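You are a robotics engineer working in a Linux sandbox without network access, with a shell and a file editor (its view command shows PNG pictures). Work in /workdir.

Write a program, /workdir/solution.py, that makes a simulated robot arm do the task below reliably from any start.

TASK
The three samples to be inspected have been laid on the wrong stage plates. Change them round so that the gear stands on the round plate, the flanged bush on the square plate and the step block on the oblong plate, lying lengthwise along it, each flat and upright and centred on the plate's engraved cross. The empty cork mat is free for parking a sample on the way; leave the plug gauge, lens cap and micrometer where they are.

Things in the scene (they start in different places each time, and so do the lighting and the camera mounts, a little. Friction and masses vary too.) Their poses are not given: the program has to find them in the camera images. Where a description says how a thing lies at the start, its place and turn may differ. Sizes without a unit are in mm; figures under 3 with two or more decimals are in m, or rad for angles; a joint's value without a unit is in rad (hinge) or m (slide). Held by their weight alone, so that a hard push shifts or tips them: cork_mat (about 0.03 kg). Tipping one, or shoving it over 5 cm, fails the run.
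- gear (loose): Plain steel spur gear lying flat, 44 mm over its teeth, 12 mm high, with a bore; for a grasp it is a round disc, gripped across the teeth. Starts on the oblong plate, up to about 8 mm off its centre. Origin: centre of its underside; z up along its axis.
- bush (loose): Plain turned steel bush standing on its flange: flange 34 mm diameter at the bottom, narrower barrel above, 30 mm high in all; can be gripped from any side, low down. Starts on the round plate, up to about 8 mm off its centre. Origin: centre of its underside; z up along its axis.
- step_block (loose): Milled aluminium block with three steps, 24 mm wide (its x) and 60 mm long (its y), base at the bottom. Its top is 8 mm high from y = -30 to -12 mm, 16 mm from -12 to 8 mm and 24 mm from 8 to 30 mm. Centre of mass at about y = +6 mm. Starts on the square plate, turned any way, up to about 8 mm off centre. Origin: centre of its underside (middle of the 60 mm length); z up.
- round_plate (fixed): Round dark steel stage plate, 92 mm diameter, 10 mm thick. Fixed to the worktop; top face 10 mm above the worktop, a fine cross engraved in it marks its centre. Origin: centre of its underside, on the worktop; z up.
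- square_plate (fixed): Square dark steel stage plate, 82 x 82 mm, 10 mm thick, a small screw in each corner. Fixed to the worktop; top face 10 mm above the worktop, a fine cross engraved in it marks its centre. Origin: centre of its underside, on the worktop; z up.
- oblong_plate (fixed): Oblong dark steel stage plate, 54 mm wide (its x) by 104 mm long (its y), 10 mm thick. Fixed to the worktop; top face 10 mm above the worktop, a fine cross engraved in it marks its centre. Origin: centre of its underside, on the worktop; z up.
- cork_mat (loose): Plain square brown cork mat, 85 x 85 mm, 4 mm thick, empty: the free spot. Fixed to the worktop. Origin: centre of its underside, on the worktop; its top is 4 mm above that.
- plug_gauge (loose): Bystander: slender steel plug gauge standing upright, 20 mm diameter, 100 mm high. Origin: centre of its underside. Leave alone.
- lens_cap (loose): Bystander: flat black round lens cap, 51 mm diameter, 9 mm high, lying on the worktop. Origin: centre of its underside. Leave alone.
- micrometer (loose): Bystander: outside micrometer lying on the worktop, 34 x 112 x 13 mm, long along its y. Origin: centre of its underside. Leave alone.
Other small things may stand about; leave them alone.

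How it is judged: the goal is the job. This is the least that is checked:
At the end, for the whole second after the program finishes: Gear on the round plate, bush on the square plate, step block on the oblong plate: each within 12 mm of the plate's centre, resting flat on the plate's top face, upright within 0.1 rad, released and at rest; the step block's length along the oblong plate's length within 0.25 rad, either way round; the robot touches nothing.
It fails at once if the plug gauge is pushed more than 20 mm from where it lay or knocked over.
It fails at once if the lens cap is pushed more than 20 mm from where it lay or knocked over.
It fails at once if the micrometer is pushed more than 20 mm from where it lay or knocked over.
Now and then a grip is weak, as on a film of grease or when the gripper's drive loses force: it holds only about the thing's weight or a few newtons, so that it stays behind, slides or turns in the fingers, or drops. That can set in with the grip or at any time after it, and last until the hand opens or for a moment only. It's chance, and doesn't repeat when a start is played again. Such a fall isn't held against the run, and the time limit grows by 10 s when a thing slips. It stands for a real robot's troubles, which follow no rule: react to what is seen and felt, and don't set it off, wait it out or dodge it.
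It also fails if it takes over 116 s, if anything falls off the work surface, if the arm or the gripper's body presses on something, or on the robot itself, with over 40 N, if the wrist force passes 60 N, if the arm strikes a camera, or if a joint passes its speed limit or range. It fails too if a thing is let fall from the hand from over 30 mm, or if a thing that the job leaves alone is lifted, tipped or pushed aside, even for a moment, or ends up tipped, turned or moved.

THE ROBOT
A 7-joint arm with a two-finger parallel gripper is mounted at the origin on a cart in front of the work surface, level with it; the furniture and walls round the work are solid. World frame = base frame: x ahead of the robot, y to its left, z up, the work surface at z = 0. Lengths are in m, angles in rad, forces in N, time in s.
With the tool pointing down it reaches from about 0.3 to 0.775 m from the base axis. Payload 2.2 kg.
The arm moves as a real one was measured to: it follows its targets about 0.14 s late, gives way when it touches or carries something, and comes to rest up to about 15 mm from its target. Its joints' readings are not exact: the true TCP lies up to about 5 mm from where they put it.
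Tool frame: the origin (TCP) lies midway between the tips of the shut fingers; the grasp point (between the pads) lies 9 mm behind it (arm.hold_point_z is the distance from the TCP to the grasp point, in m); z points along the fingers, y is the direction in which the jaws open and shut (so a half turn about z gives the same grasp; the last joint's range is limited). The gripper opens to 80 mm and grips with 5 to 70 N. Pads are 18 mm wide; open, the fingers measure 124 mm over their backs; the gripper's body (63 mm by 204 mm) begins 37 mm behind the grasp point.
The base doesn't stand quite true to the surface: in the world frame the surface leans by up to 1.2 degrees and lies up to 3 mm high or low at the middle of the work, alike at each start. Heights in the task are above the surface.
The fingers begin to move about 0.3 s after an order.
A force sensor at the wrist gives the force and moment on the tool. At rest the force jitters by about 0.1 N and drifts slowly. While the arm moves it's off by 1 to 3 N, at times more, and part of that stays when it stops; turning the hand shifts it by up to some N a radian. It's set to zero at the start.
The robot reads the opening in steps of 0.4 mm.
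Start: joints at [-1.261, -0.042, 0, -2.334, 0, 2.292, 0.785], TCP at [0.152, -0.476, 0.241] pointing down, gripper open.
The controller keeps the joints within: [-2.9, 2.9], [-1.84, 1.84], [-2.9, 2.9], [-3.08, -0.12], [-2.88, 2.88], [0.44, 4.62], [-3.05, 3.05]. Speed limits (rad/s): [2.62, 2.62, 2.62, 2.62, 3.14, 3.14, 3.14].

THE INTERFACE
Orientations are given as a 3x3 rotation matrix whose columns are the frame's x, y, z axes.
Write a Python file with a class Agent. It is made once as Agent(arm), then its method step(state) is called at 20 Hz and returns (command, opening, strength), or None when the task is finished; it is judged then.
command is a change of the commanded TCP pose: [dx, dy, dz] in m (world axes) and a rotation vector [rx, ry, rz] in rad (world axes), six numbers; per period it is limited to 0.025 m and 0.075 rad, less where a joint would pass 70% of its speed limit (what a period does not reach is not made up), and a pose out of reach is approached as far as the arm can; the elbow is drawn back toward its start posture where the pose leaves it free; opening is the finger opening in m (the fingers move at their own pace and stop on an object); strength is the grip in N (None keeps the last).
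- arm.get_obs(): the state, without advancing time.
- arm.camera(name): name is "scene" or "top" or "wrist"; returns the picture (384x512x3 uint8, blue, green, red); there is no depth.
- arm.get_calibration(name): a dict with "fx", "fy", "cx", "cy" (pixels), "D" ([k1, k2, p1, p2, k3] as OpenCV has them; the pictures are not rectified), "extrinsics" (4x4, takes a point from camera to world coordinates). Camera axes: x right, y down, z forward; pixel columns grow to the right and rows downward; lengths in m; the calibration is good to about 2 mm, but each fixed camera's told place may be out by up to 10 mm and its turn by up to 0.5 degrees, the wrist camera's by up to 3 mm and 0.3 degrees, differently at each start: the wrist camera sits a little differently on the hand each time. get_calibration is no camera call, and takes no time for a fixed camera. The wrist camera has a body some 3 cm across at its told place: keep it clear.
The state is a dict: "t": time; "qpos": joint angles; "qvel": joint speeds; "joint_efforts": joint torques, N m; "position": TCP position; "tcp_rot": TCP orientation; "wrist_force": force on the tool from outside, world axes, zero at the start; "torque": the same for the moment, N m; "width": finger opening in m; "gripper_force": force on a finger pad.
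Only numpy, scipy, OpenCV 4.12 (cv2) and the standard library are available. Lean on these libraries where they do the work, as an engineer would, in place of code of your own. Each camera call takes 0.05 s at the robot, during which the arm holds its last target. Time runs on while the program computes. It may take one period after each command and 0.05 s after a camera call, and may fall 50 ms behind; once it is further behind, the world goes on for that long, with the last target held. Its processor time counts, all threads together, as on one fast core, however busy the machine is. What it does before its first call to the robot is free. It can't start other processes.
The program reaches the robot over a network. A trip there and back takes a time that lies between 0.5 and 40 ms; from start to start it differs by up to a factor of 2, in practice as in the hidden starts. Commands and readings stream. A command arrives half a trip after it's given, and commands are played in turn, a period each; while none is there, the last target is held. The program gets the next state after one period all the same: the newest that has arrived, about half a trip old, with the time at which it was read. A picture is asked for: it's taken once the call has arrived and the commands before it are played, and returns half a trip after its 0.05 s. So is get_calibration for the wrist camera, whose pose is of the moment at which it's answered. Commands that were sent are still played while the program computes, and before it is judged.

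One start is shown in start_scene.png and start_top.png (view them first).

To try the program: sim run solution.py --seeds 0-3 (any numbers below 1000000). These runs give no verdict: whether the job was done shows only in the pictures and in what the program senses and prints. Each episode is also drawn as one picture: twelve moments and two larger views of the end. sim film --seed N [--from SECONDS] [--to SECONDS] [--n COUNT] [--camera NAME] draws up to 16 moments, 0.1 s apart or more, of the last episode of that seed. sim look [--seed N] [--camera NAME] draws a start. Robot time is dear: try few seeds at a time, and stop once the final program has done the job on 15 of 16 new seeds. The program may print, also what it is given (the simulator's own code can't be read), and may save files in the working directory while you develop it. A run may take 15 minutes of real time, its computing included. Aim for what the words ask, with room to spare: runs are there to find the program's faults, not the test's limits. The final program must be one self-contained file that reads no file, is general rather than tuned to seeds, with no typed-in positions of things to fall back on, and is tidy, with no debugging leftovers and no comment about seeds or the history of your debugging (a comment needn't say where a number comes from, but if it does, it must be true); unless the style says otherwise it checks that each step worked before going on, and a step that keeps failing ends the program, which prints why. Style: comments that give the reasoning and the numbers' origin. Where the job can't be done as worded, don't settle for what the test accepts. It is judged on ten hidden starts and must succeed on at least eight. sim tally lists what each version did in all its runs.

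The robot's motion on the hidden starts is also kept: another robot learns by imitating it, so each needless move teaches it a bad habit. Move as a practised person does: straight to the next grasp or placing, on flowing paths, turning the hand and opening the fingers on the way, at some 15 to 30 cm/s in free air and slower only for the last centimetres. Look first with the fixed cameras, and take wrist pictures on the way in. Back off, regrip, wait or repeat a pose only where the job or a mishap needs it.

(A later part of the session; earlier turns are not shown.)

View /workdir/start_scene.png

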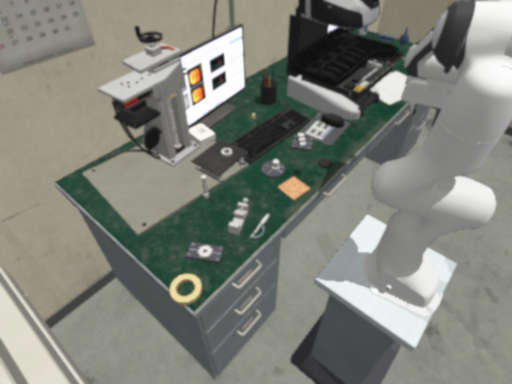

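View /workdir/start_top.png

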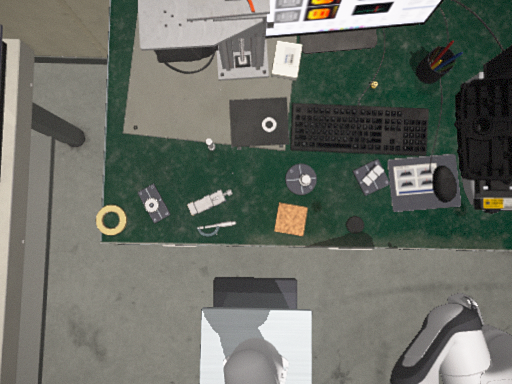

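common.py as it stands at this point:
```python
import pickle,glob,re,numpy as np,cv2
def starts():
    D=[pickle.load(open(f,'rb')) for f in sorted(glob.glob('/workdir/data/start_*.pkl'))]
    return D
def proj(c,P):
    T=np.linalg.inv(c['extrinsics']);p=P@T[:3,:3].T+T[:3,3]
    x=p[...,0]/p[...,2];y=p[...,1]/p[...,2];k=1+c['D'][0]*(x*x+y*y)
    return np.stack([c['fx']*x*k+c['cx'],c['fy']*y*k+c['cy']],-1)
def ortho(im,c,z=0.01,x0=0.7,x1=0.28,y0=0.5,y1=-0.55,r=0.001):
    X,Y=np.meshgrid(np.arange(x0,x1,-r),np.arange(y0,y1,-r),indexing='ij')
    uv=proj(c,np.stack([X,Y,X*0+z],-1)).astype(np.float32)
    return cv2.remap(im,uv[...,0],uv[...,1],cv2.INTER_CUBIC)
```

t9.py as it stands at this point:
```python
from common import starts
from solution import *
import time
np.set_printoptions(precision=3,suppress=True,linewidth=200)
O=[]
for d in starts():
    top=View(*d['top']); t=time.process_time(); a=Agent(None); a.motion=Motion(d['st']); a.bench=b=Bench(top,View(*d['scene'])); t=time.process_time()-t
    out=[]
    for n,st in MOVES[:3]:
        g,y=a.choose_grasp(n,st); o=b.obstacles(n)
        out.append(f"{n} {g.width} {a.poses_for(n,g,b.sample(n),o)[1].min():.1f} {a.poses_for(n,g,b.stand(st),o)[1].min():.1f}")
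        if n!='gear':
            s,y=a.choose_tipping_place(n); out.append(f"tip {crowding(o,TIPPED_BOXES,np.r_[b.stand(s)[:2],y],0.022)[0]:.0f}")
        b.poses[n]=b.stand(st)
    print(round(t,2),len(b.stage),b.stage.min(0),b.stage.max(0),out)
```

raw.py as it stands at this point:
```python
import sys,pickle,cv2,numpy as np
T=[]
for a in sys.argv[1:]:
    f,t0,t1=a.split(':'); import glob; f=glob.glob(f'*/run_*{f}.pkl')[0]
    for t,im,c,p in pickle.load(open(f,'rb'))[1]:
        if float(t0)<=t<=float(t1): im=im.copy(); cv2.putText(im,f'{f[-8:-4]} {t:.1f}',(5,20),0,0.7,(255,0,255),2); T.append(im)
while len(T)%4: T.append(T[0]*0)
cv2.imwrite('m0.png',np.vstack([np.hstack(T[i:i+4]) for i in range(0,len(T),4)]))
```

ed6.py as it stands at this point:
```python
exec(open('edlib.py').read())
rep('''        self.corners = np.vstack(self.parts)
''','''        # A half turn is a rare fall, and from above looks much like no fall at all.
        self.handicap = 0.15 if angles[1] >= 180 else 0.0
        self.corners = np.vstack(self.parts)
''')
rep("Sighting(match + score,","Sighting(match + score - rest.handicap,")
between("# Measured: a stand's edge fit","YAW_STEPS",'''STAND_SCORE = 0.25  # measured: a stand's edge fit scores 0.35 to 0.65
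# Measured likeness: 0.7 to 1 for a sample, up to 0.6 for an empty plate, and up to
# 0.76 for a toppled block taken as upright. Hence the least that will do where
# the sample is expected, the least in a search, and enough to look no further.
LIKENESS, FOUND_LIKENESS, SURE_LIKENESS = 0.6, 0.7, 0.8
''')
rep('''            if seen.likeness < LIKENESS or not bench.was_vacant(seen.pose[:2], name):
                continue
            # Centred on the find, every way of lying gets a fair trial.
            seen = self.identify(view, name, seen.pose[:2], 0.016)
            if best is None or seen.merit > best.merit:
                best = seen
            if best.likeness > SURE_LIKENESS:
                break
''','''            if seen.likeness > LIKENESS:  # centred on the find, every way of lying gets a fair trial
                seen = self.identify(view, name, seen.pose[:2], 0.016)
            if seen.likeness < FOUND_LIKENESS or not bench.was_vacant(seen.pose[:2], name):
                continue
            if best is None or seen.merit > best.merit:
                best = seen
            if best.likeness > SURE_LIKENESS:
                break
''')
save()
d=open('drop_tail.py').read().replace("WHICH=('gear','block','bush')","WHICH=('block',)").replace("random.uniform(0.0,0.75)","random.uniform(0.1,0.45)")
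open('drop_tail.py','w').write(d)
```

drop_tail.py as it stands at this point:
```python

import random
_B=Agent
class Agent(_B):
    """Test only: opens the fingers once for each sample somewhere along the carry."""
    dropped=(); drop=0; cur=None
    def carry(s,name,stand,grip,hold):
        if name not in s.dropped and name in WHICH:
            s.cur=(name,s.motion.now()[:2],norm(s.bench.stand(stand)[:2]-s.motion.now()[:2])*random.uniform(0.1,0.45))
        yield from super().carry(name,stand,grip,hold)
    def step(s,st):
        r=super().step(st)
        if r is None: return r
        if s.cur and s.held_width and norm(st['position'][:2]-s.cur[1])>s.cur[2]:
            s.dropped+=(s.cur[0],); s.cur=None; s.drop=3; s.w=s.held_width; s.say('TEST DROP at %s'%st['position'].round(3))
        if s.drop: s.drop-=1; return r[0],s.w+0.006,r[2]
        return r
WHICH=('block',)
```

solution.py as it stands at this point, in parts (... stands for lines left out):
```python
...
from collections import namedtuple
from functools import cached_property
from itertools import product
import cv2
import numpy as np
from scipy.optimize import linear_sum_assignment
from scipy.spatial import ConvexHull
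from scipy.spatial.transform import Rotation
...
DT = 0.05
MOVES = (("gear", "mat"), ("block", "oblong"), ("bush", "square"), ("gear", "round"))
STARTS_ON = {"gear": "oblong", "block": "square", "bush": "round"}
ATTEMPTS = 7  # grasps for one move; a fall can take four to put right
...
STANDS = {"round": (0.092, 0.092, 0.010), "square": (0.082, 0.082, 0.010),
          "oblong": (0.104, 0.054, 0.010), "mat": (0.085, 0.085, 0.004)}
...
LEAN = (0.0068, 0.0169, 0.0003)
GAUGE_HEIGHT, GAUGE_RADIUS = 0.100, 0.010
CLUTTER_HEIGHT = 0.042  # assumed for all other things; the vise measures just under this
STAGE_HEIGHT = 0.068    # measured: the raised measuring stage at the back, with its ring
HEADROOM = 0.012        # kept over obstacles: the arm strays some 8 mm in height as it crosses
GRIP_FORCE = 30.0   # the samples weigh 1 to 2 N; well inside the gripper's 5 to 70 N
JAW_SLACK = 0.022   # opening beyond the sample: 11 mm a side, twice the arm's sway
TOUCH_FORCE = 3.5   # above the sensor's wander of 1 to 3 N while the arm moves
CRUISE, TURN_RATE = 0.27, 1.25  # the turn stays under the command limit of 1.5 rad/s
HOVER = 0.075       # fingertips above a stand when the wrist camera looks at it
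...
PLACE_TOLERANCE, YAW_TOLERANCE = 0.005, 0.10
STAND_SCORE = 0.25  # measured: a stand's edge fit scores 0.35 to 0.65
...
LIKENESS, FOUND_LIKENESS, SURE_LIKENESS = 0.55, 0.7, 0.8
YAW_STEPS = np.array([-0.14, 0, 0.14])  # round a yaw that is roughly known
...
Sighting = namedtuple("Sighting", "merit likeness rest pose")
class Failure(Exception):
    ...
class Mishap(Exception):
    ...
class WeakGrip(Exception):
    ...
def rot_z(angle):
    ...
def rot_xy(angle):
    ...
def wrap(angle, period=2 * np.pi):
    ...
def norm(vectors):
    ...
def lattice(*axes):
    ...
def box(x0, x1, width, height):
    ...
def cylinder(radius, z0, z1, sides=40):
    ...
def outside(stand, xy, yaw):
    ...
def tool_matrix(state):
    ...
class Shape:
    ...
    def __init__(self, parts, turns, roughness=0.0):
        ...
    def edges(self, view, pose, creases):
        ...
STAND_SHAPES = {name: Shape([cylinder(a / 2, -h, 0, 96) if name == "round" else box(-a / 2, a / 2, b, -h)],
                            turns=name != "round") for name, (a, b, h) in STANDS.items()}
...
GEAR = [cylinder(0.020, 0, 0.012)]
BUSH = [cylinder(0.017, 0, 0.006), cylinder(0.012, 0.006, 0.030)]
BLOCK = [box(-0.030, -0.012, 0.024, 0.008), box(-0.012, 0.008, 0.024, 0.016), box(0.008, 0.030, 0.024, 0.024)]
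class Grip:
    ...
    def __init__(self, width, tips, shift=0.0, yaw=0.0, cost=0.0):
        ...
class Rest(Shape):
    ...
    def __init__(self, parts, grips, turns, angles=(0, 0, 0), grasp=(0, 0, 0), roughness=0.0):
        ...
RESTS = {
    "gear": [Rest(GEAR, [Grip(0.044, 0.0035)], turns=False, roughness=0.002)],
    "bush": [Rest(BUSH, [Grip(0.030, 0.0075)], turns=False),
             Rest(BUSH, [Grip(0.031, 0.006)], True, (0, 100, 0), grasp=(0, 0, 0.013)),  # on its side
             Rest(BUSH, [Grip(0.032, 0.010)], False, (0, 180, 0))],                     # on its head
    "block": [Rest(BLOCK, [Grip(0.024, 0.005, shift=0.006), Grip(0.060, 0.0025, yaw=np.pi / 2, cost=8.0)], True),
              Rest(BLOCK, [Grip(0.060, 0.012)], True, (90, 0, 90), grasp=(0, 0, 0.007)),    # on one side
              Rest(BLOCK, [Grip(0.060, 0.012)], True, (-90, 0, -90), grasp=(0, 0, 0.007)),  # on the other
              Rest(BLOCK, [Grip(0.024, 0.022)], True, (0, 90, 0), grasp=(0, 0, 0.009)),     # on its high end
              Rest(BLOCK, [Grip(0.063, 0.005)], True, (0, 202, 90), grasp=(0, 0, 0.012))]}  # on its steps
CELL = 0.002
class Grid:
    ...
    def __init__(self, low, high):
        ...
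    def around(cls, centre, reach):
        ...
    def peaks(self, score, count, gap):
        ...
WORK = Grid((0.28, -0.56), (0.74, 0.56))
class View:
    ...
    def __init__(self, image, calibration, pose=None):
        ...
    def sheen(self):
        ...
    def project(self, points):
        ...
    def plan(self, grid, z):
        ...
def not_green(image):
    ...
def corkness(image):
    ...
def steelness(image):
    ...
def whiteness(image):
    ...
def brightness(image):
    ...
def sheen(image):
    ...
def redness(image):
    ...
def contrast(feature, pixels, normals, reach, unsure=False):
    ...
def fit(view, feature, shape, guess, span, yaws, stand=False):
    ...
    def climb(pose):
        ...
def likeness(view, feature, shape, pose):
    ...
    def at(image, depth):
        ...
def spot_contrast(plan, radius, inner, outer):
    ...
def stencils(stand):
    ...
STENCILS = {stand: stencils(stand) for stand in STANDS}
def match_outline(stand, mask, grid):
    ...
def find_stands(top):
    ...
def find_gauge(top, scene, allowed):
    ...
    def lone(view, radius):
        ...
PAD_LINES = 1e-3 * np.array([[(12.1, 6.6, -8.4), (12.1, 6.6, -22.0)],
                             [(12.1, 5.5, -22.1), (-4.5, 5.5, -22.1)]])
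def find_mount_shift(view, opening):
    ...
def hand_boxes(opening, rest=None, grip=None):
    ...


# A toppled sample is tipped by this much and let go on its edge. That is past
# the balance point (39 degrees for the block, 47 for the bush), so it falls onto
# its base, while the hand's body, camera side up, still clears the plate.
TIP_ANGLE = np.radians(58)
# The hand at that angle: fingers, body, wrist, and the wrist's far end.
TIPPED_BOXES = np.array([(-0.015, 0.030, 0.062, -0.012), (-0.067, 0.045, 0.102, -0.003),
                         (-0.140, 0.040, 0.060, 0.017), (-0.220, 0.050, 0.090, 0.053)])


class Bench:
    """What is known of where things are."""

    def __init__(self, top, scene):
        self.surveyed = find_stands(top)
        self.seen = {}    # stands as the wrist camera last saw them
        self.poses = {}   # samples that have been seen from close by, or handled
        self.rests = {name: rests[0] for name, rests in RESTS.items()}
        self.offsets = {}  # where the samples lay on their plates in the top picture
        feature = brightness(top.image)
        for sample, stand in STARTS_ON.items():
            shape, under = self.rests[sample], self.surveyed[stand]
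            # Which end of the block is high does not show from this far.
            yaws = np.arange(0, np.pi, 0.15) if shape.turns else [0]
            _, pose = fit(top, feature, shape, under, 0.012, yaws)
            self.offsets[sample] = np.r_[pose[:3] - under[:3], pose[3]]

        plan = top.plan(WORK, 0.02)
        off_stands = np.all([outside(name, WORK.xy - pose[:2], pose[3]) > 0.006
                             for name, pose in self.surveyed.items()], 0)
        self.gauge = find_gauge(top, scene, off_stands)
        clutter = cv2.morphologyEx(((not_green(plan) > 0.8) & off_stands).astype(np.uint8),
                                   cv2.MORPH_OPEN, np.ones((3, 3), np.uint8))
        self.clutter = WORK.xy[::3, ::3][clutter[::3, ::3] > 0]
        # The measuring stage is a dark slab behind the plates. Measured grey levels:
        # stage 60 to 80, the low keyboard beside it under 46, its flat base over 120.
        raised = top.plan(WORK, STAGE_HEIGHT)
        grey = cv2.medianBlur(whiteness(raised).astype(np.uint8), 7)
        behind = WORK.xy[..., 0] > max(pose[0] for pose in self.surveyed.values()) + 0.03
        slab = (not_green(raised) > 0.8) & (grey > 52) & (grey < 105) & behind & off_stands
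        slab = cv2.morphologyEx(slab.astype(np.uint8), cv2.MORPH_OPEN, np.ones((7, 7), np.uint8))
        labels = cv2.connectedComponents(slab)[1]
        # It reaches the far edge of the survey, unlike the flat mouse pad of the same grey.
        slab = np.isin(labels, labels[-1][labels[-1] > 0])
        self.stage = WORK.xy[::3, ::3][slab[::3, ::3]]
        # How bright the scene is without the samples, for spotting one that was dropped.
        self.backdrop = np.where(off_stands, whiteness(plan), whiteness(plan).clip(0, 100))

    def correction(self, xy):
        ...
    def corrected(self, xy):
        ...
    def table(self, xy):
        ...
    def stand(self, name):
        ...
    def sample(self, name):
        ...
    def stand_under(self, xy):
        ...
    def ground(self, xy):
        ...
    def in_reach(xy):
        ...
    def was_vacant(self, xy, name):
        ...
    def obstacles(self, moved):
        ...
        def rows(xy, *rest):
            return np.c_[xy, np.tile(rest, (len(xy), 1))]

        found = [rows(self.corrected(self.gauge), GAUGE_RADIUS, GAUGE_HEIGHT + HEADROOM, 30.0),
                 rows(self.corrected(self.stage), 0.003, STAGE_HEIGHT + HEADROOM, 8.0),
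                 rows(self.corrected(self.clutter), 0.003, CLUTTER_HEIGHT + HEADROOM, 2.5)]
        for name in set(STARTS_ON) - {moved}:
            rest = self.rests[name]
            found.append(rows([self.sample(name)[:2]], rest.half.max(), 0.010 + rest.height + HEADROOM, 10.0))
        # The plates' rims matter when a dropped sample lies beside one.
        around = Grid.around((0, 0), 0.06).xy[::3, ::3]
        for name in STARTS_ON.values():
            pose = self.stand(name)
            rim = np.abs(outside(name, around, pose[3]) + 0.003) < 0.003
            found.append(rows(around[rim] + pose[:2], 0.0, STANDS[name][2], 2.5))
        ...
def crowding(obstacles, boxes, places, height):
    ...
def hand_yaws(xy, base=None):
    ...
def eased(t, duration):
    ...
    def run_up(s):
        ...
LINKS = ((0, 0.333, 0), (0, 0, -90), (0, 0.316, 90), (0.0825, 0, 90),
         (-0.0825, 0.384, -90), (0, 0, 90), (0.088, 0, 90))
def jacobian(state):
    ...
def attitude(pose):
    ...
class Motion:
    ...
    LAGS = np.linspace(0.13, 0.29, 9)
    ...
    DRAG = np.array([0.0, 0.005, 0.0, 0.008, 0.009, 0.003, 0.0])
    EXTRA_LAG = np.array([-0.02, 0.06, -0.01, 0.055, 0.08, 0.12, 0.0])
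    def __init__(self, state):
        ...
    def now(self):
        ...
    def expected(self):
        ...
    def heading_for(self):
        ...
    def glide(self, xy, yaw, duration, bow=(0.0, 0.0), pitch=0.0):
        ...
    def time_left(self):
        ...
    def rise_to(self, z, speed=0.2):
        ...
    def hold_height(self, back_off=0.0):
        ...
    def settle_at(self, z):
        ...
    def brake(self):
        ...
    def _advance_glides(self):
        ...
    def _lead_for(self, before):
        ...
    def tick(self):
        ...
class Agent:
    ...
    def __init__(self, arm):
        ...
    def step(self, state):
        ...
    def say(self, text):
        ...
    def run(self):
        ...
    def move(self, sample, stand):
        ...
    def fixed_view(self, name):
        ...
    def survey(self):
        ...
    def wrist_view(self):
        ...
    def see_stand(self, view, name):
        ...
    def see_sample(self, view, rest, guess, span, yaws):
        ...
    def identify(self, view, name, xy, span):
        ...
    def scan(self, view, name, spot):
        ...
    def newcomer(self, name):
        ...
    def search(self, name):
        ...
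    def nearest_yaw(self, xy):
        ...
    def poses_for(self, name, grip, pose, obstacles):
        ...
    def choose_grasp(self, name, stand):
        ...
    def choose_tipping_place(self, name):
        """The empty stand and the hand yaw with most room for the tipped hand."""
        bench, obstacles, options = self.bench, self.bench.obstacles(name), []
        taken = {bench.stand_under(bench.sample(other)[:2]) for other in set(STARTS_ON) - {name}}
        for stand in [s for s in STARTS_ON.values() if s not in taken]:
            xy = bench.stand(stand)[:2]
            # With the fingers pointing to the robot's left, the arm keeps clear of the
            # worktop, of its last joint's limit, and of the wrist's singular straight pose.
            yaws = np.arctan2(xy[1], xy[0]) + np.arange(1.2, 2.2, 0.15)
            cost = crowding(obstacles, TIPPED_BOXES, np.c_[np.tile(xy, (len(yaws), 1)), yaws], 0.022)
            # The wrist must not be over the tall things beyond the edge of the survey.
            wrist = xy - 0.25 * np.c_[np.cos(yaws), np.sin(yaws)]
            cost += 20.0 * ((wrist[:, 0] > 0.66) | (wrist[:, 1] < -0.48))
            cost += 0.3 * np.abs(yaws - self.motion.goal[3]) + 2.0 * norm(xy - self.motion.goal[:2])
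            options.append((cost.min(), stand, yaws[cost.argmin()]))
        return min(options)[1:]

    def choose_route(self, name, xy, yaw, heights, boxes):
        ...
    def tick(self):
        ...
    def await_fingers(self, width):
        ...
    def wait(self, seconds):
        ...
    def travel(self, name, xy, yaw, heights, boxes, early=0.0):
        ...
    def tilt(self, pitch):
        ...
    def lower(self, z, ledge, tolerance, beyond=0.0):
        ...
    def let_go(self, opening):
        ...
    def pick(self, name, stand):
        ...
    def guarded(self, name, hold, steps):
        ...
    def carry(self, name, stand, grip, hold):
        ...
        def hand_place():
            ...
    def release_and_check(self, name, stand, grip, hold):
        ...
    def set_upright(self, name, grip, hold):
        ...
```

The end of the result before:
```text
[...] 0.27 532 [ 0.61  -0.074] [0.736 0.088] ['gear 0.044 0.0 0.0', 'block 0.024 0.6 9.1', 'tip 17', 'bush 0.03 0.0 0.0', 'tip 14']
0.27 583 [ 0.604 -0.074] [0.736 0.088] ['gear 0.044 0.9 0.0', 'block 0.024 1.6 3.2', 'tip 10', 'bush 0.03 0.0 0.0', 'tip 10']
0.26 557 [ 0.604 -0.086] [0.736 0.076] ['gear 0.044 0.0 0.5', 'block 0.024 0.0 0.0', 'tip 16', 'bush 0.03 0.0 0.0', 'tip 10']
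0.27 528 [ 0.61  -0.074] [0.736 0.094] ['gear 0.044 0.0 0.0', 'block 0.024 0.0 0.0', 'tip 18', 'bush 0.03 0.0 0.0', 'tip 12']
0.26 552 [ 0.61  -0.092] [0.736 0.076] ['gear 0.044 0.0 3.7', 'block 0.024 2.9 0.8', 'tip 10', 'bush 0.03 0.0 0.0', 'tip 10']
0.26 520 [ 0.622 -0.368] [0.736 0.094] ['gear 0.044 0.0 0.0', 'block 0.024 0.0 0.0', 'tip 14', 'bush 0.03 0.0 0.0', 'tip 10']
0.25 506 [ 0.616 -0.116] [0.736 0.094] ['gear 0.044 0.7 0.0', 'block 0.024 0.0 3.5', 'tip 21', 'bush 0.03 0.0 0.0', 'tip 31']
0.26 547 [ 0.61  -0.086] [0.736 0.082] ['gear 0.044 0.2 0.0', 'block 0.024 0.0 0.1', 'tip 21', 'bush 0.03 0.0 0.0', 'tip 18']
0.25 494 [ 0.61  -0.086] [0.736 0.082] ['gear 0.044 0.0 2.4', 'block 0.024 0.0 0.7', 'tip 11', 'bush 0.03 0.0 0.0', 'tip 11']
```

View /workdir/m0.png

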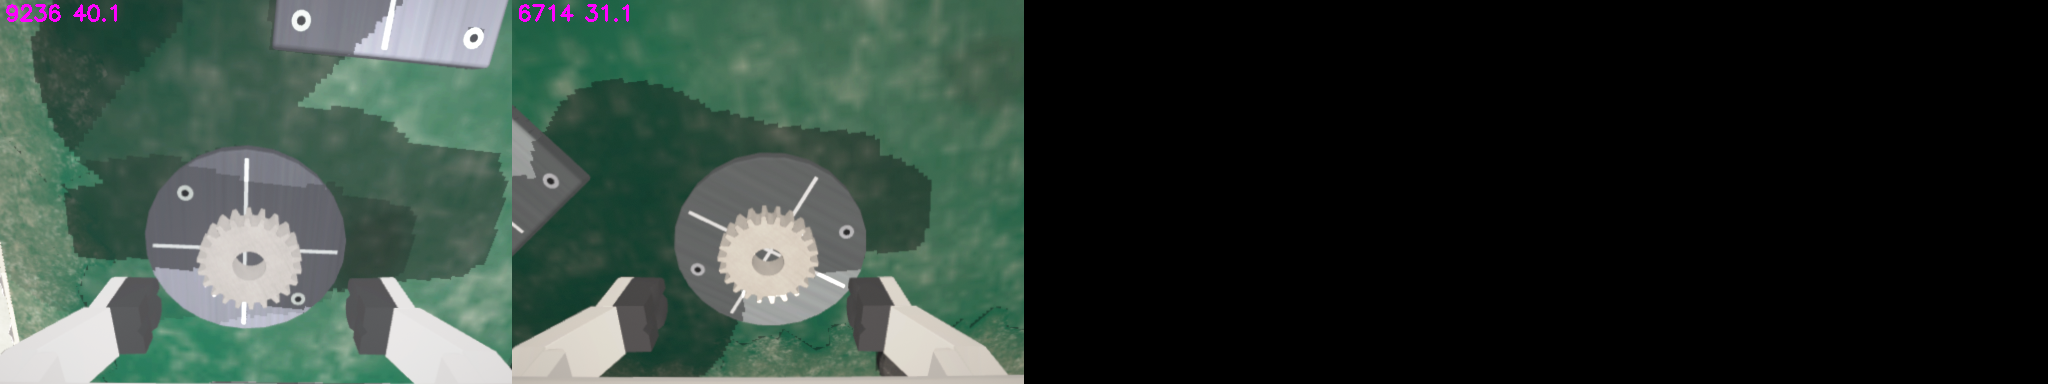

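```bash
cd /workdir; sed -i 's/(-0.015, 0.030, 0.062, -0.012)/(-0.015, 0.030, 0.062, -0.009)/' solution.py; cat > t17.py <<'E'
from common import starts
from solution import *
O=[]
for d in starts():
    top=View(*d['top']); a=Agent(None); a.motion=Motion(d['st']); a.bench=b=Bench(top,View(*d['scene']))
    b.poses['gear']=b.stand('mat'); a.motion.goal[:4]=0.5,0,0,0.5
    im=top.plan(WORK,0.02).astype(np.uint8)
    for n,col in (('block',(0,0,255)),('bush',(255,255,0))):
        s,y=a.choose_tipping_place(n); xy=b.stand(s)[:2]; c=crowding(b.obstacles(n),TIPPED_BOXES,np.r_[xy,y],0.022)[0]; print(round(c,1),end=' ')
        for cx,hx,hy,u in TIPPED_BOXES:
            P=np.array([(cx-hx,-hy),(cx+hx,-hy),(cx+hx,hy),(cx-hx,hy)])@rot_xy(y).T+xy
            cv2.polylines(im,[((P-WORK.xy[0,0])/CELL)[:,::-1].astype(np.int32)],True,col)
        b.poses['block']=b.stand('oblong')
    O.append(im[::-1,::-1])
cv2.imwrite('m0.png',np.vstack([np.hstack(O[i:i+3]) for i in range(0,24,3)]))
E
python3 t17.py
```

View /workdir/m0.png

```text
21.0 22.2 9.1 9.1 21.1 20.4 3.3 3.3 0.0 19.2 0.4 0.4 7.6 7.6 2.1 2.9 17.5 17.5 18.4 0.3 13.6 0.0 5.1 15.8 28.8 21.3 0.8 2.5 12.6 4.2 16.8 14.4 2.6 2.6 15.8 5.9 18.0 12.2 4.0 4.0 14.3 0.9 21.3 30.7 20.9 18.4 7.7 10.7
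```

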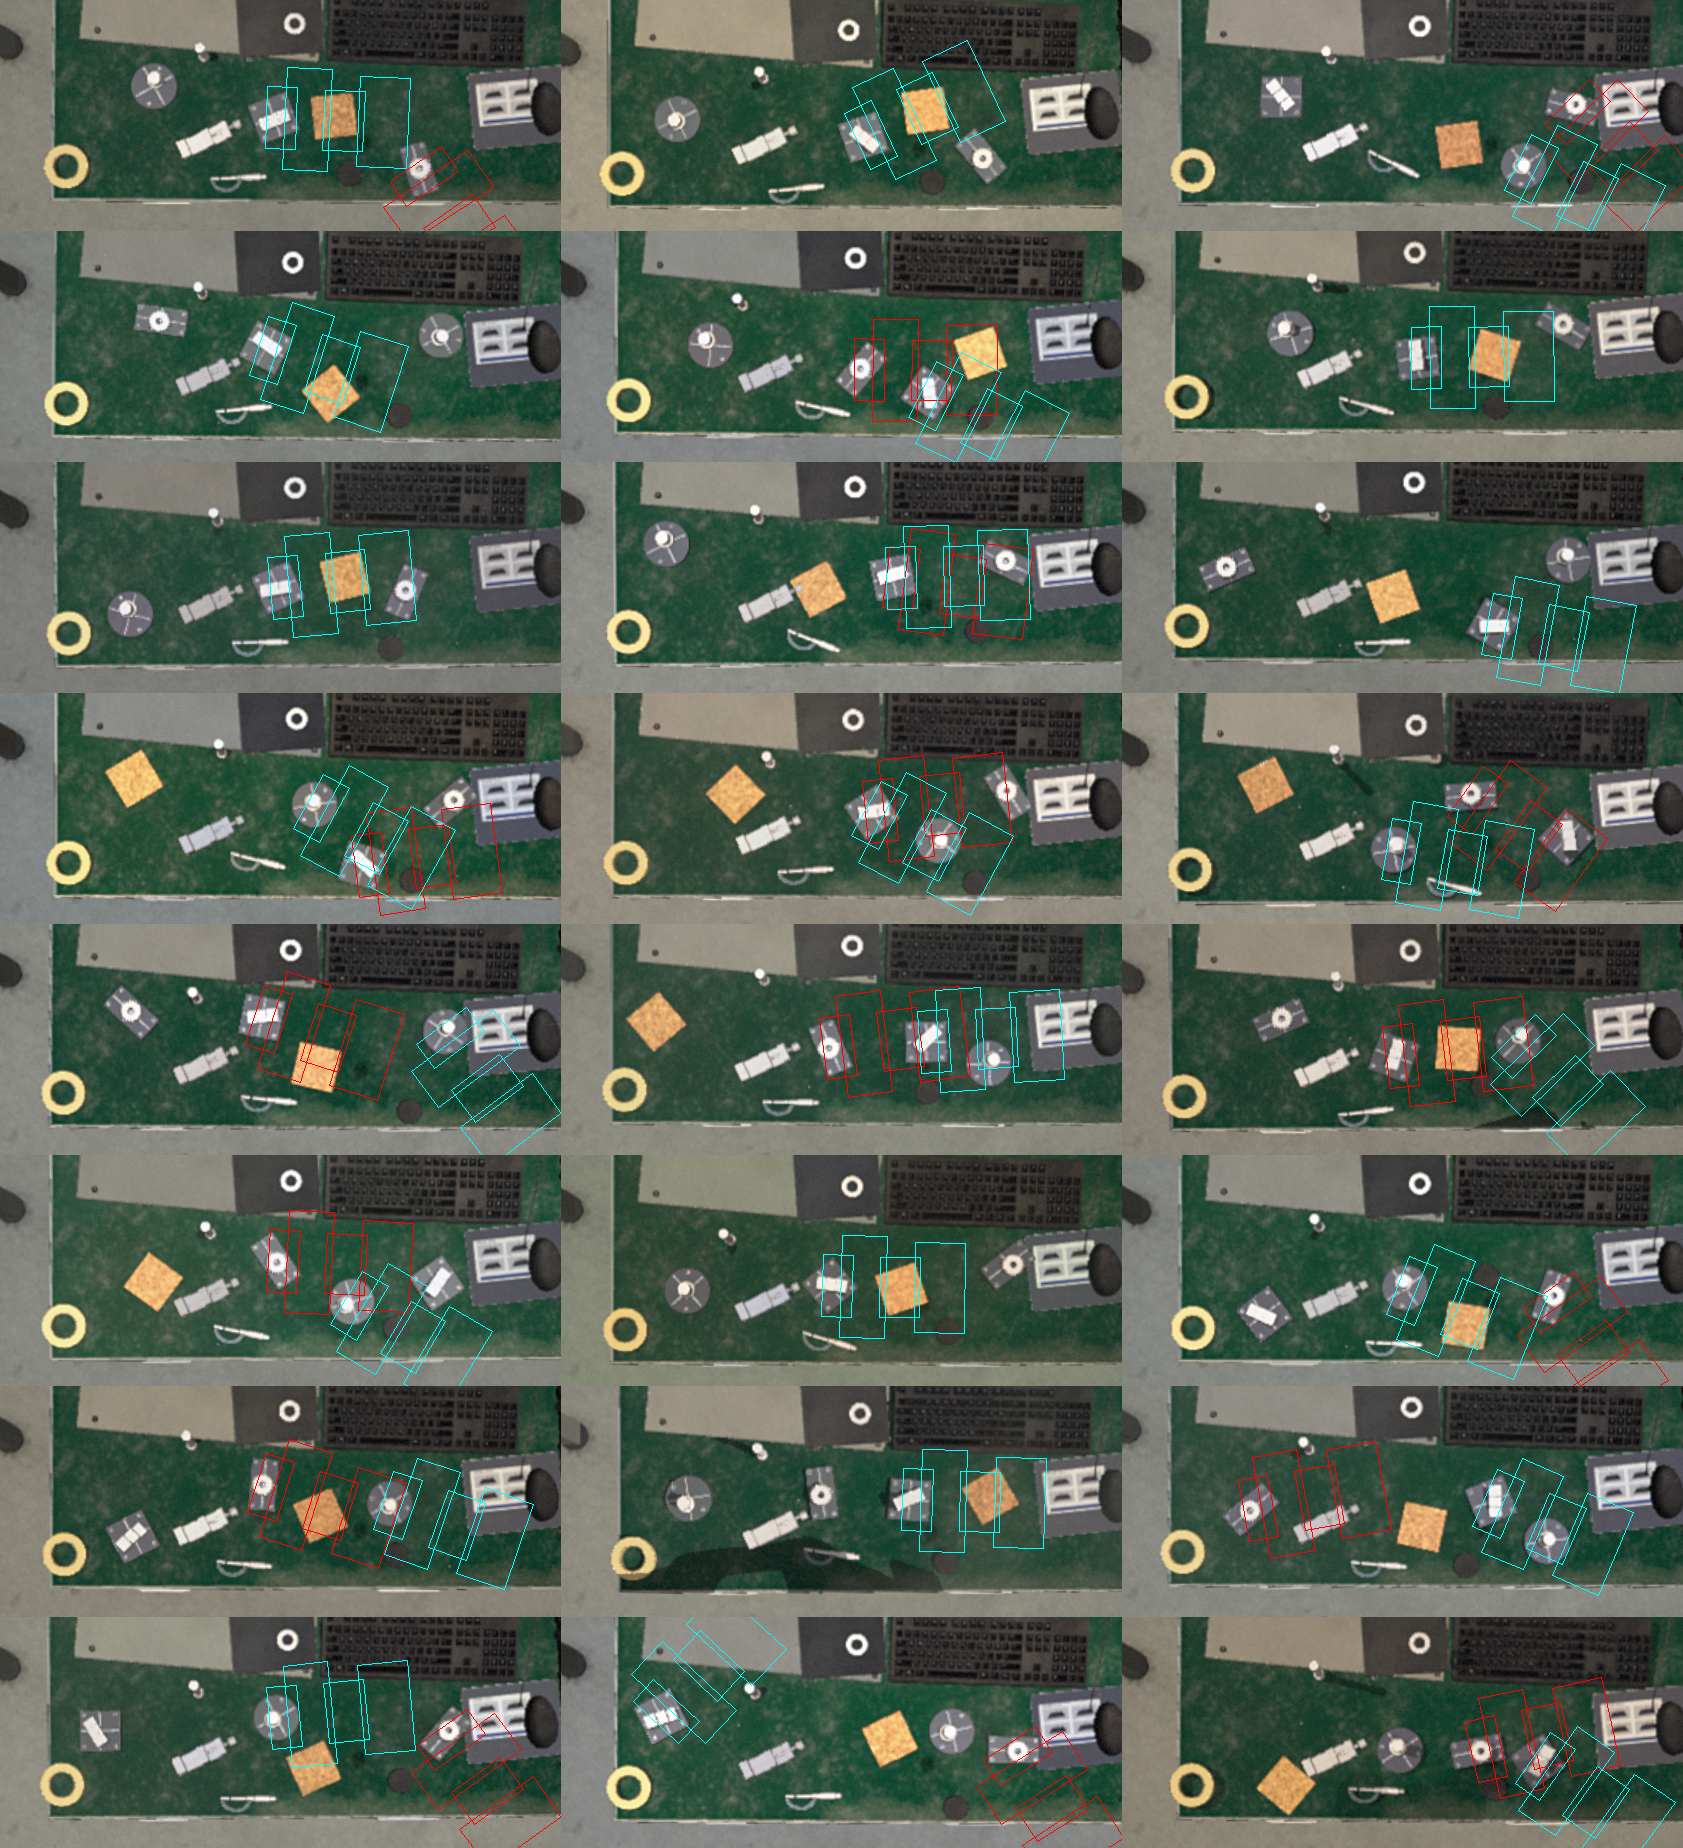

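```bash
cd /workdir; cat > ed8.py <<'E'
exec(open('edlib.py').read())
between('''        clutter = cv2.morphologyEx''','''        # The measuring stage is''','''        self.clutter = cells(opened((not_green(plan) > 0.8) & off_stands, 3))
        # Most clutter is flat. What is bare metal and 16 mm or more across, like the vise, is not.
        self.bulky = cells(opened((steelness(plan) > 0.8) & (whiteness(plan) > 165) & off_stands, 8))
''')
between('''        slab = (not_green(raised)''','''        # How bright the scene''','''        slab = opened((not_green(raised) > 0.8) & (grey > 52) & (grey < 105) & behind & off_stands, 7)
        # It reaches the far edge of the survey, unlike the flat mouse pad of the same grey.
        labels = cv2.connectedComponents(slab)[1]
        self.stage = cells(np.isin(labels, labels[-1][labels[-1] > 0]))
''')
rep('''class Bench:''','''def opened(mask, size):
    """A mask without its features narrower than `size` cells."""
    return cv2.morphologyEx(mask.astype(np.uint8), cv2.MORPH_OPEN, np.ones((size, size), np.uint8))


def cells(mask):
    """Points 6 mm apart that cover a mask of the work strip."""
    return WORK.xy[::3, ::3][mask[::3, ::3] > 0]


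class Bench:''')
rep('''                 rows(self.corrected(self.clutter), 0.003, CLUTTER_HEIGHT + HEADROOM, 2.5)]''','''                 rows(self.corrected(self.bulky), 0.004, CLUTTER_HEIGHT + HEADROOM, 6.0),
                 rows(self.corrected(self.clutter), 0.003, CLUTTER_HEIGHT + HEADROOM, 2.0)]''')
rep("STANDS[name][2], 2.5))","STANDS[name][2], 2.0))")
rep('''            cost = crowding(obstacles, TIPPED_BOXES, np.c_[np.tile(xy, (len(yaws), 1)), yaws], 0.022)
''','''            # So large a shape nearly always covers some flat clutter, which must not mask the rest.
            places, weighty = np.c_[np.tile(xy, (len(yaws), 1)), yaws], obstacles[:, 4] > 2.0
            cost = (crowding(obstacles[weighty], TIPPED_BOXES, places, 0.022)
                    + 0.25 * crowding(obstacles[~weighty], TIPPED_BOXES, places, 0.022))
''')
save()
d=open('drop_tail.py').read().replace("WHICH=('block',)","WHICH=('block','bush')")
open('drop_tail.py','w').write(d)
E
python3 ed8.py; sed -i 's/crowding(b.obstacles(n),TIPPED/crowding((lambda o:o[o[:,4]>2])(b.obstacles(n)),TIPPED/' t17.py; python3 t17.py; echo; python3 t9.py | cut -d"[" -f4 | grep -E "0\.06| [4-9]\.| [0-9][0-9]\."; mv data/run_* old/; cat solution.py dbg_tail.py drop_tail.py > drop.py; sim run drop.py --seeds 14-17 > r.log; grep -vE "fit |route|see |ident|lowered touch=False|hold" r.log
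```

```text
0.0 22.2 0.0 9.1 38.1 0.0 3.3 3.3 0.0 6.0 0.4 0.4 0.0 7.6 0.0 0.0 0.0 0.0 0.0 0.0 13.6 0.0 0.0 0.3 28.8 28.8 0.0 0.0 12.6 1.4 10.0 0.0 2.6 2.6 1.4 3.9 18.0 0.0 0.0 0.0 21.5 0.0 19.1 0.2 6.6 0.0 0.0 0.0 
'gear 0.044 0.2 0.0', 'block 0.024 6.1 0.4', 'tip 38', 'bush 0.03 0.0 0.0', 'tip 17']
'gear 0.044 0.0 0.1', 'block 0.06 1.9 1.9', 'tip 3', 'bush 0.03 0.2 0.0', 'tip 3']
'gear 0.044 1.0 1.2', 'block 0.06 0.0 2.0', 'tip 14', 'bush 0.03 0.0 0.0', 'tip 0']
'gear 0.044 0.0 0.0', 'block 0.024 1.1 4.4', 'tip 4', 'bush 0.03 0.0 0.0', 'tip 15']
'gear 0.044 0.0 0.0', 'block 0.06 1.8 0.0', 'tip 29', 'bush 0.03 0.0 1.4', 'tip 29']
'gear 0.044 0.0 0.0', 'block 0.024 0.4 9.1', 'tip 17', 'bush 0.03 0.0 0.0', 'tip 12']
seed 14: ran (67.28 s, 7.27 s of it while the program computed)
  peaks (forces smoothed over 0.04 s; joint_speed as a share of its limit): {'wrist_N': 8.52, 'joint_speed': 0.5}
  printed:
      9.4 s     lowered touch=True dz=-0.2 err=[-0.1  0.7 -0.5  2.1 -1.1]
     10.4 s  gear set down 3.6 mm from the centre of the mat stand
     15.2 s  TEST DROP at [0.495 0.058 0.076]
     15.9 s  block: it slipped out of the fingers
     17.2 s  block found again, toppled
     33.1 s  block tipped over on the square stand
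     34.0 s  block found again, upright
     45.3 s     lowered touch=True dz=-0.2 err=[-0.3  0.2 -4.7  6.   0.3]
     46.2 s  block set down 2.2 mm from the centre of the oblong stand, 0.005 rad askew
     51.5 s  TEST DROP at [ 0.506 -0.131  0.05 ]
     52.3 s  bush: it slipped out of the fingers
     53.7 s  bush found again, upright
     58.0 s     lowered touch=True dz=0.4 err=[-2.1 -0.2 -0.4  4.4  0.1]
     58.9 s  bush set down 1.3 mm from the centre of the square stand
     64.5 s     lowered touch=True dz=-0.4 err=[ 0.6  1.1  4.6 -1.   1.7]
     65.5 s  gear set down 3.2 mm from the centre of the round stand
     66.0 s  done: all three samples checked on their plates
    /workdir/data/run_5672637068224.pkl
seed 15: ran (94.58 s, 5.08 s of it while the program computed)
  peaks (forces smoothed over 0.04 s; joint_speed as a share of its limit): {'wrist_N': 11.18, 'joint_speed': 0.47}
  printed:
      8.1 s     lowered touch=True dz=-0.9 err=[  0.4  -1.8  10.1   1.1 -10. ]
      9.1 s  gear set down 4.5 mm from the centre of the mat stand
     14.8 s  TEST DROP at [ 0.502 -0.188  0.061]
     15.5 s  block: it slipped out of the fingers
     16.9 s  block found again, toppled
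     32.1 s  block tipped over on the square stand
     33.0 s  block found again, upright
     39.8 s     lowered touch=True dz=-1.0 err=[ 1.1 -1.2  8.4  1.1 -8.4]
     40.8 s  block set down 2.6 mm from the centre of the oblong stand, 0.006 rad askew
     44.3 s  TEST DROP at [ 0.456 -0.156  0.047]
     45.0 s  bush: it slipped out of the fingers
     46.4 s  bush found again, toppled
     50.7 s  bush: the grip went weak on lifting, so it was put back
     61.2 s  bush tipped over on the round stand
     62.2 s  bush found again, upright
     67.0 s     lowered touch=True dz=-1.1 err=[0.4 1.7 0.4 0.4 0.6]
     67.9 s  bush: it is not standing where it was set down
     69.0 s  bush found again, upright
     72.3 s  bush: the grip went weak on lifting, so it was put back
     76.4 s  bush: it slipped out of the fingers
     77.7 s  bush found again, upright
     82.5 s     lowered touch=True dz=-1.4 err=[ 0.   0.1 -4.   1.2 -4.2]
     83.5 s  bush set down 1.0 mm from the centre of the square stand
     91.8 s     lowered touch=True dz=1.9 err=[ 1.2  0.6  0.6 -1.9  1.5]
     92.8 s  gear set down 4.7 mm from the centre of the round stand
     93.3 s  done: all three samples checked on their plates
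    /workdir/data/run_5734457747651.pkl
seed 16: ran (93.14 s, 4.1 s of it while the program computed)
  peaks (forces smoothed over 0.04 s; joint_speed as a share of its limit): {'wrist_N': 29.08, 'joint_speed': 0.53}
  printed:
      6.8 s     lowered touch=True dz=-1.2 err=[ 0.5 -1.5 10.9 -4.3 -4.1]
      7.8 s  gear set down 4.5 mm from the centre of the mat stand
     13.0 s  TEST DROP at [0.438 0.111 0.069]
     13.7 s  block: it slipped out of the fingers
     15.1 s  block found again, toppled
     25.2 s  block tipped over on the oblong stand
     26.2 s  block found again, upright
     31.8 s     lowered touch=True dz=-0.1 err=[-2.   1.1 -2.4 -3.1  2.1]
     32.8 s  block set down 0.6 mm from the centre of the oblong stand, 0.006 rad askew
     37.1 s  TEST DROP at [0.482 0.075 0.07 ]
     37.8 s  bush: it slipped out of the fingers
     39.1 s  bush found again, toppled
     42.7 s  bush: it is not where it was expected
     52.8 s  bush found again, toppled
     61.1 s  bush turned round on the round stand
     62.1 s  bush found again, toppled
     76.5 s  bush tipped over on the round stand
     77.5 s  bush found again, upright
     83.2 s     lowered touch=True dz=-1.0 err=[ 1.2  0.1  0.6 -2.9 -4. ]
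     84.1 s  bush set down 2.8 mm from the centre of the square stand
     90.3 s     lowered touch=True dz=0.0 err=[ 0.2 -1.1 -0.5 -4.9  0.1]
     91.3 s  gear set down 1.8 mm from the centre of the round stand
     91.8 s  done: all three samples checked on their plates
    /workdir/data/run_5694674314316.pkl
seed 17: ran (56.57 s, 2.02 s of it while the program computed)
  peaks (forces smoothed over 0.04 s; joint_speed as a share of its limit): {'wrist_N': 7.97, 'joint_speed': 0.43}
  printed:
      7.2 s     lowered touch=True dz=-1.4 err=[-0.  -0.4 -1.9  0.6  1.3]
      8.2 s  gear set down 3.3 mm from the centre of the mat stand
     12.0 s  TEST DROP at [ 0.503 -0.061  0.068]
     12.7 s  block: it slipped out of the fingers
     14.1 s  block found again, upright
     19.9 s     lowered touch=True dz=-3.0 err=[ 1.9  0.7 -1.8  0.9  9.4]
     20.9 s  block set down 3.2 mm from the centre of the oblong stand, 0.006 rad askew
     26.7 s  TEST DROP at [0.486 0.219 0.086]
     27.4 s  bush: it slipped out of the fingers
     28.8 s  bush found again, toppled
     40.5 s  bush tipped over on the square stand
     41.5 s  bush found again, upright
     46.1 s     lowered touch=True dz=-1.2 err=[-4.4 -0.7 -3.5 -1.2  2.5]
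     47.0 s  bush set down 0.7 mm from the centre of the square stand
     53.7 s     lowered touch=True dz=1.5 err=[ 0.4 -0.7  3.4  3.4 -4.9]
     54.7 s  gear set down 2.6 mm from the centre of the round stand
     55.2 s  done: all three samples checked on their plates
    /workdir/data/run_5656347289293.pkl
seed 14 drawn, picture: /workdir/pics/film_53_14.png
seed 15 drawn, picture: /workdir/pics/film_53_15.png
seed 16 drawn, picture: /workdir/pics/film_53_16.png
seed 17 drawn, picture: /workdir/pics/film_53_17.png
4 run
```

```bash
cd /workdir; python3 raw.py 7651:66:70 4316:38:63; sed -n '/^seed 15: /,/pkl/p' r.log | sed -n '/ 62.2 s/,/ 69.0 s/p;/ 83.5 s/,$p'; python3 - <<'E'
import pickle,glob,numpy as np
for f in glob.glob('data/run_*'):
    L=pickle.load(open(f,'rb'))[0]; F=np.array([np.linalg.norm(l[0]['wrist_force']) for l in L]); q=np.array([l[0]['qpos'] for l in L])
    print(f,[(round(L[i][0]['t'],1),round(F[i])) for i in np.where(F>9)[0]][:30],q.min(0).round(1),q.max(0).round(1),np.abs([l[2] for l in L]).max(0).round(3))
E
```

View /workdir/m0.png

View /workdir/pics/film_53_16.png

```text
     62.2 s  bush found again, upright
     62.2 s     route [ 0.455 -0.153] yaw 1.05 h 0.085 bow [0. 0.]
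            fit round 0.61 d=[ 1.  -0.6  0.   0. ] z 9.3
            see 0.92 d=[0.6 0.2 0. ]
     64.0 s     lowered touch=False dz=7.2 err=[ 0.9 -0.3 -2.7  0.5  5. ]
     64.7 s     hold [ 0.2  0.  -8.6] w=30.7
     64.7 s     route [ 0.489 -0.324] yaw 1.05 h 0.050 bow [0. 0.]
            fit square 0.41 d=[-1.2 -0.8  0.   5. ] z 7.7
     67.0 s     lowered touch=True dz=-1.1 err=[0.4 1.7 0.4 0.4 0.6]
            fit square 0.51 d=[ 0.5 -0.4  4.8  0. ] z 12.5
            see 0.57 d=[-0.6 -0.6  0. ]
            ident bush 1 0.69 0.80 [ 486. -340.    8. 2810.]
     67.9 s  bush: it is not standing where it was set down
     67.9 s     route [ 0.49  -0.325] yaw 1.05 h 0.095 bow [0. 0.]
            ident bush 0 0.89 1.15 [ 490. -325.    8.    0.]
            ident bush 0 0.89 1.15 [ 490. -325.    8.    0.]
     69.0 s  bush found again, upright
     83.5 s  bush set down 1.0 mm from the centre of the square stand
     83.5 s     route [0.496 0.255] yaw 1.05 h 0.085 bow [-0.  0.]
            fit mat 0.53 d=[ 0.1  0.8 -3.  -5. ] z 12.5
            see 1.00 d=[-0.8  0.6  0. ]
     87.4 s     lowered touch=False dz=7.4 err=[ 0.8 -0.8  1.7  6.  -3. ]
     88.1 s     hold [ 0.2  0.  -3.8] w=42.9
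     88.1 s     route [ 0.451 -0.151] yaw 1.05 h 0.079 bow [ 0. -0.]
            fit round 0.48 d=[-0.2 -0.4  0.   0. ] z 9.3
     91.8 s     lowered touch=True dz=1.9 err=[ 1.2  0.6  0.6 -1.9  1.5]
            fit round 0.55 d=[0.1 0.5 4.2 0. ] z 13.5
            see 0.81 d=[-2.4 -4.4  0. ]
     92.8 s  gear set down 4.7 mm from the centre of the round stand
     93.3 s  done: all three samples checked on their plates
    /workdir/data/run_5734457747651.pkl
data/run_5734457747651.pkl [(8.1, 35), (39.8, 12), (67.0, 20), (91.8, 22)] [-1.6 -0.2 -0.2 -2.7 -0.2  2.2 -2. ] [ 0.4  0.9  0.8 -2.   1.2  2.9  1.8] [0.007 0.016 0.013 0.129 0.133 0.187]
data/run_5694674314316.pkl [(60.0, 21), (60.5, 11), (73.8, 9)] [-1.3 -0.6 -0.3 -2.8 -0.3  2.2 -1.9] [ 0.5  0.8  0.8 -1.9  1.2  3.   2.6] [0.01  0.014 0.011 0.137 0.082 0.247]
data/run_5656347289293.pkl [] [-1.3 -0.  -0.1 -2.4 -0.1  2.2 -1.8] [ 0.5  0.8  0.5 -1.8  0.9  2.8  2.6] [0.01  0.011 0.01  0.094 0.069 0.089]
data/run_5672637068224.pkl [(64.5, 9)] [-1.3 -0.3 -0.2 -2.8 -0.3  1.9 -2.3] [ 0.6  0.7  0.6 -2.   0.8  2.9  2.9] [0.013 0.012 0.013 0.075 0.054 0.109]
```

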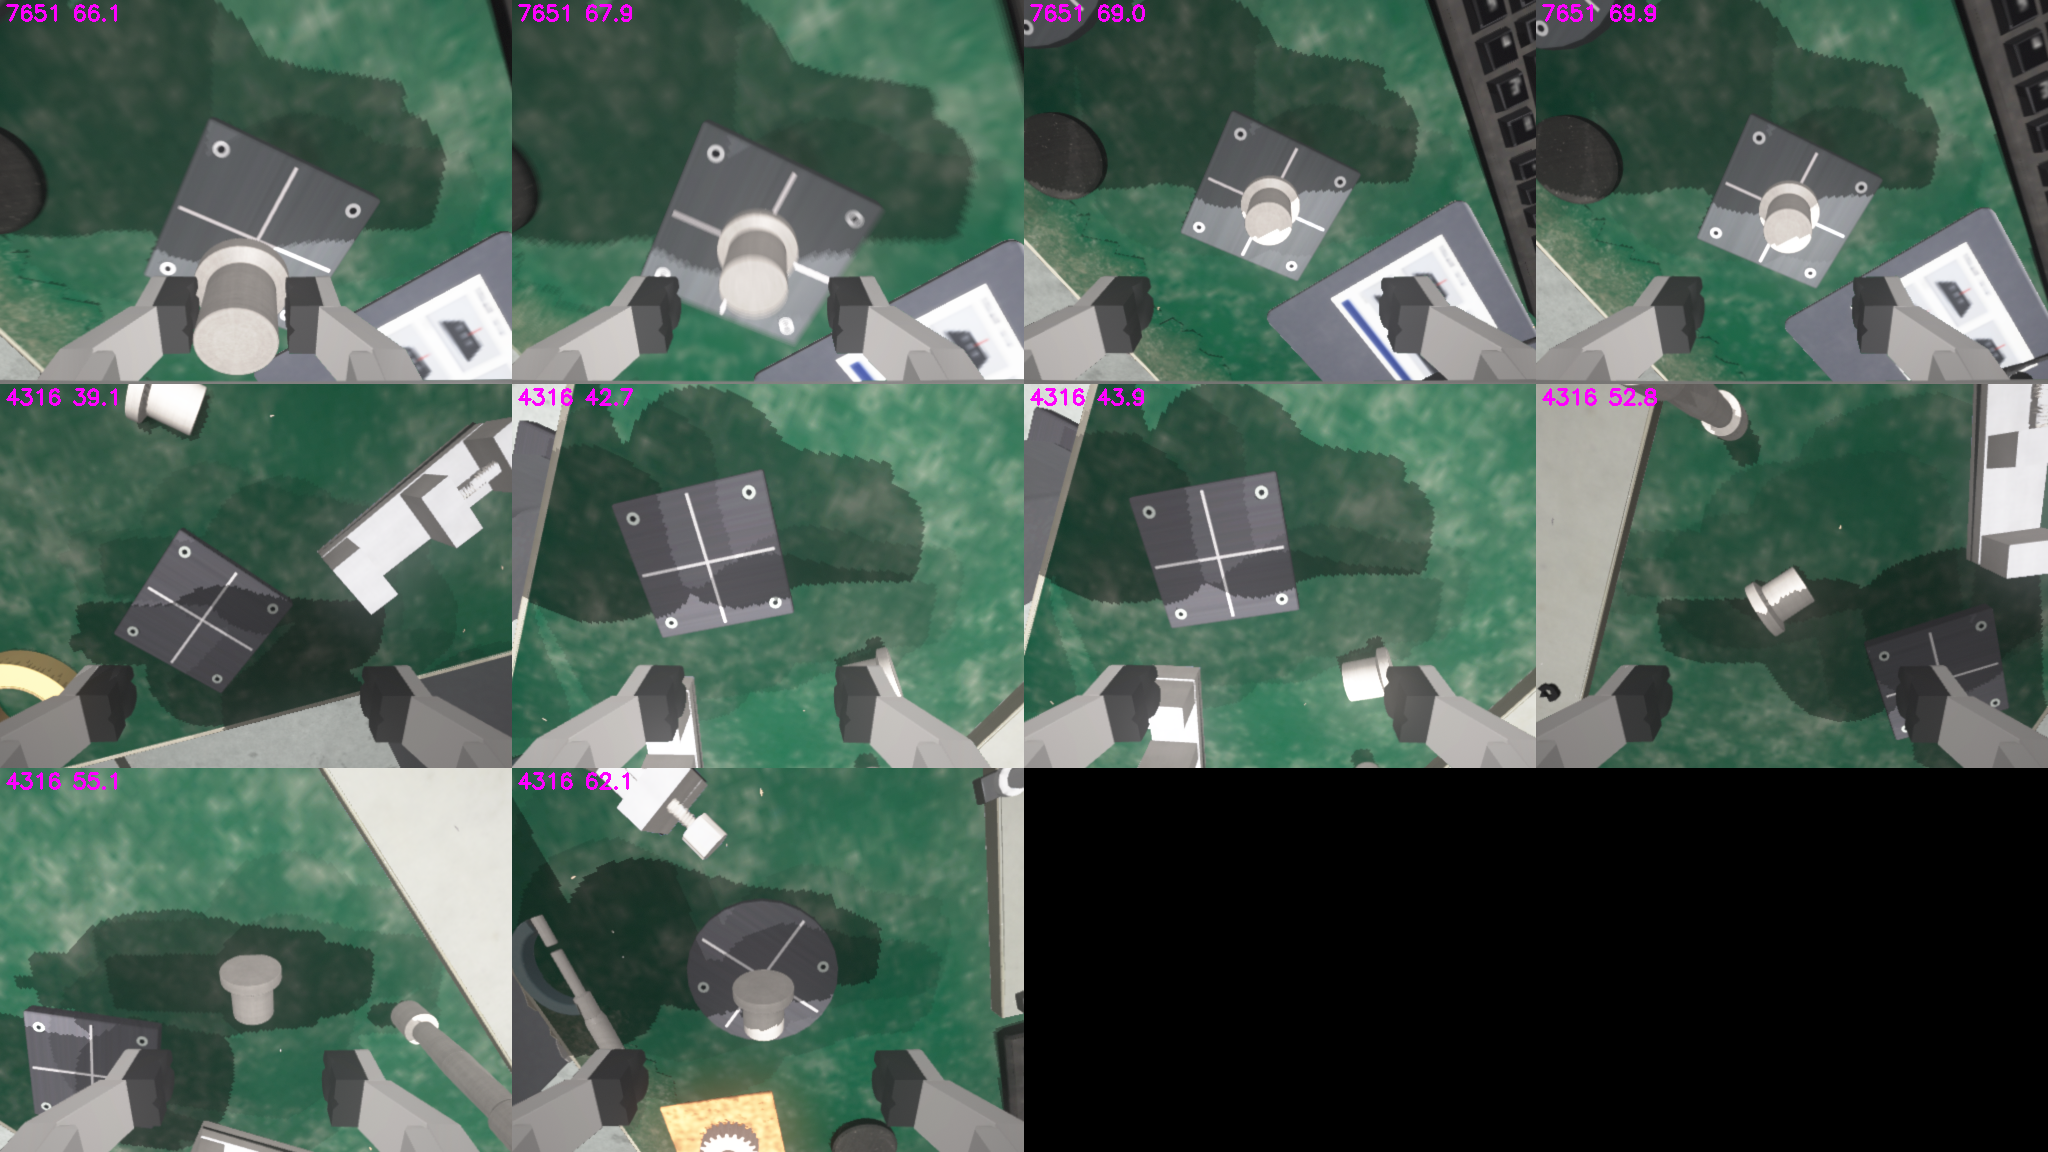

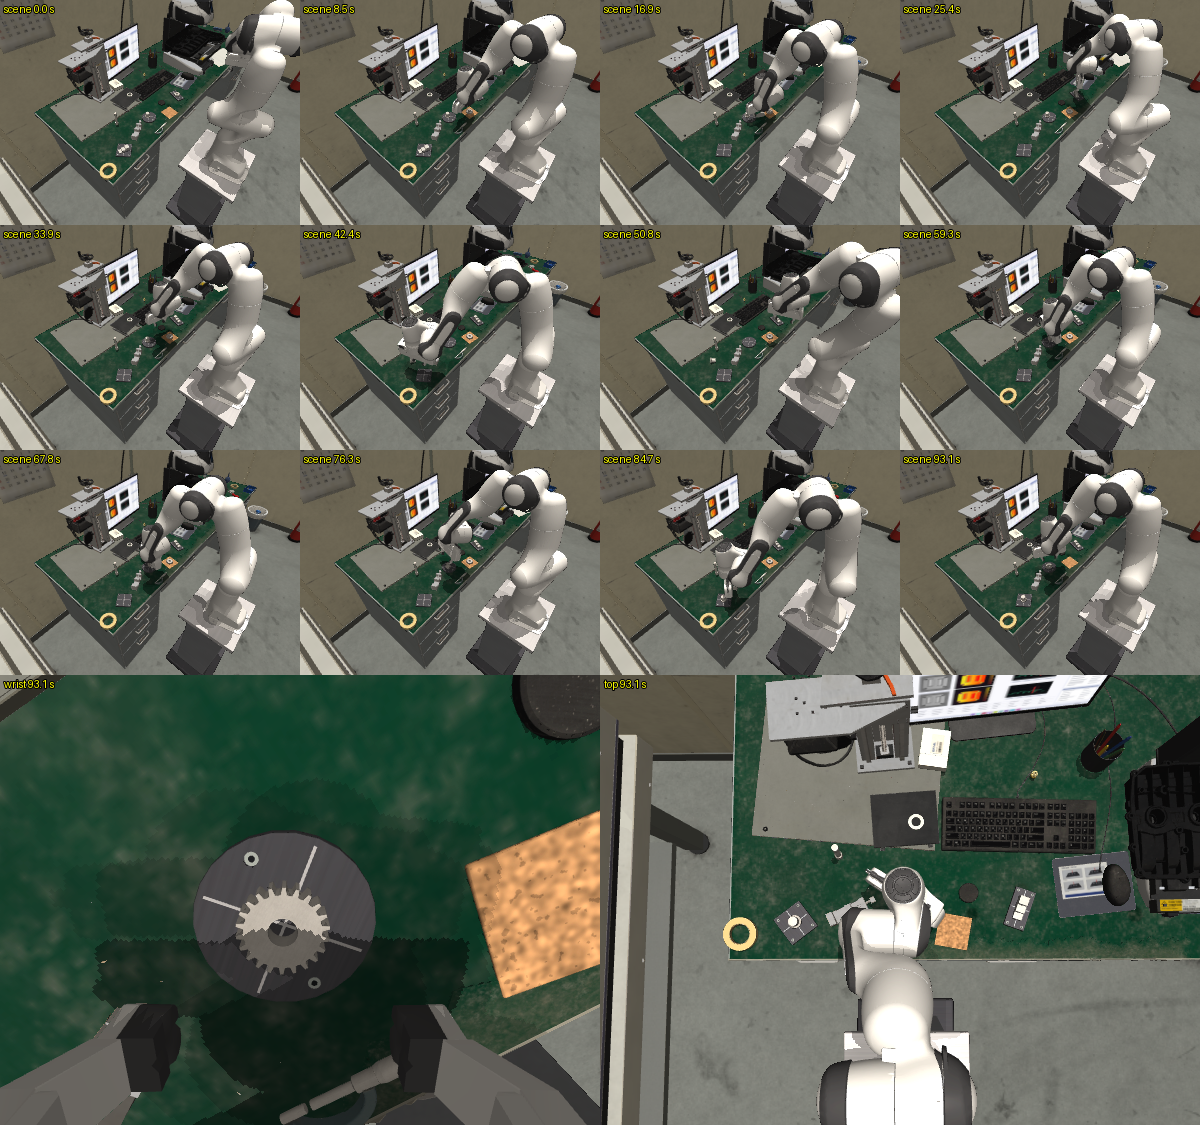

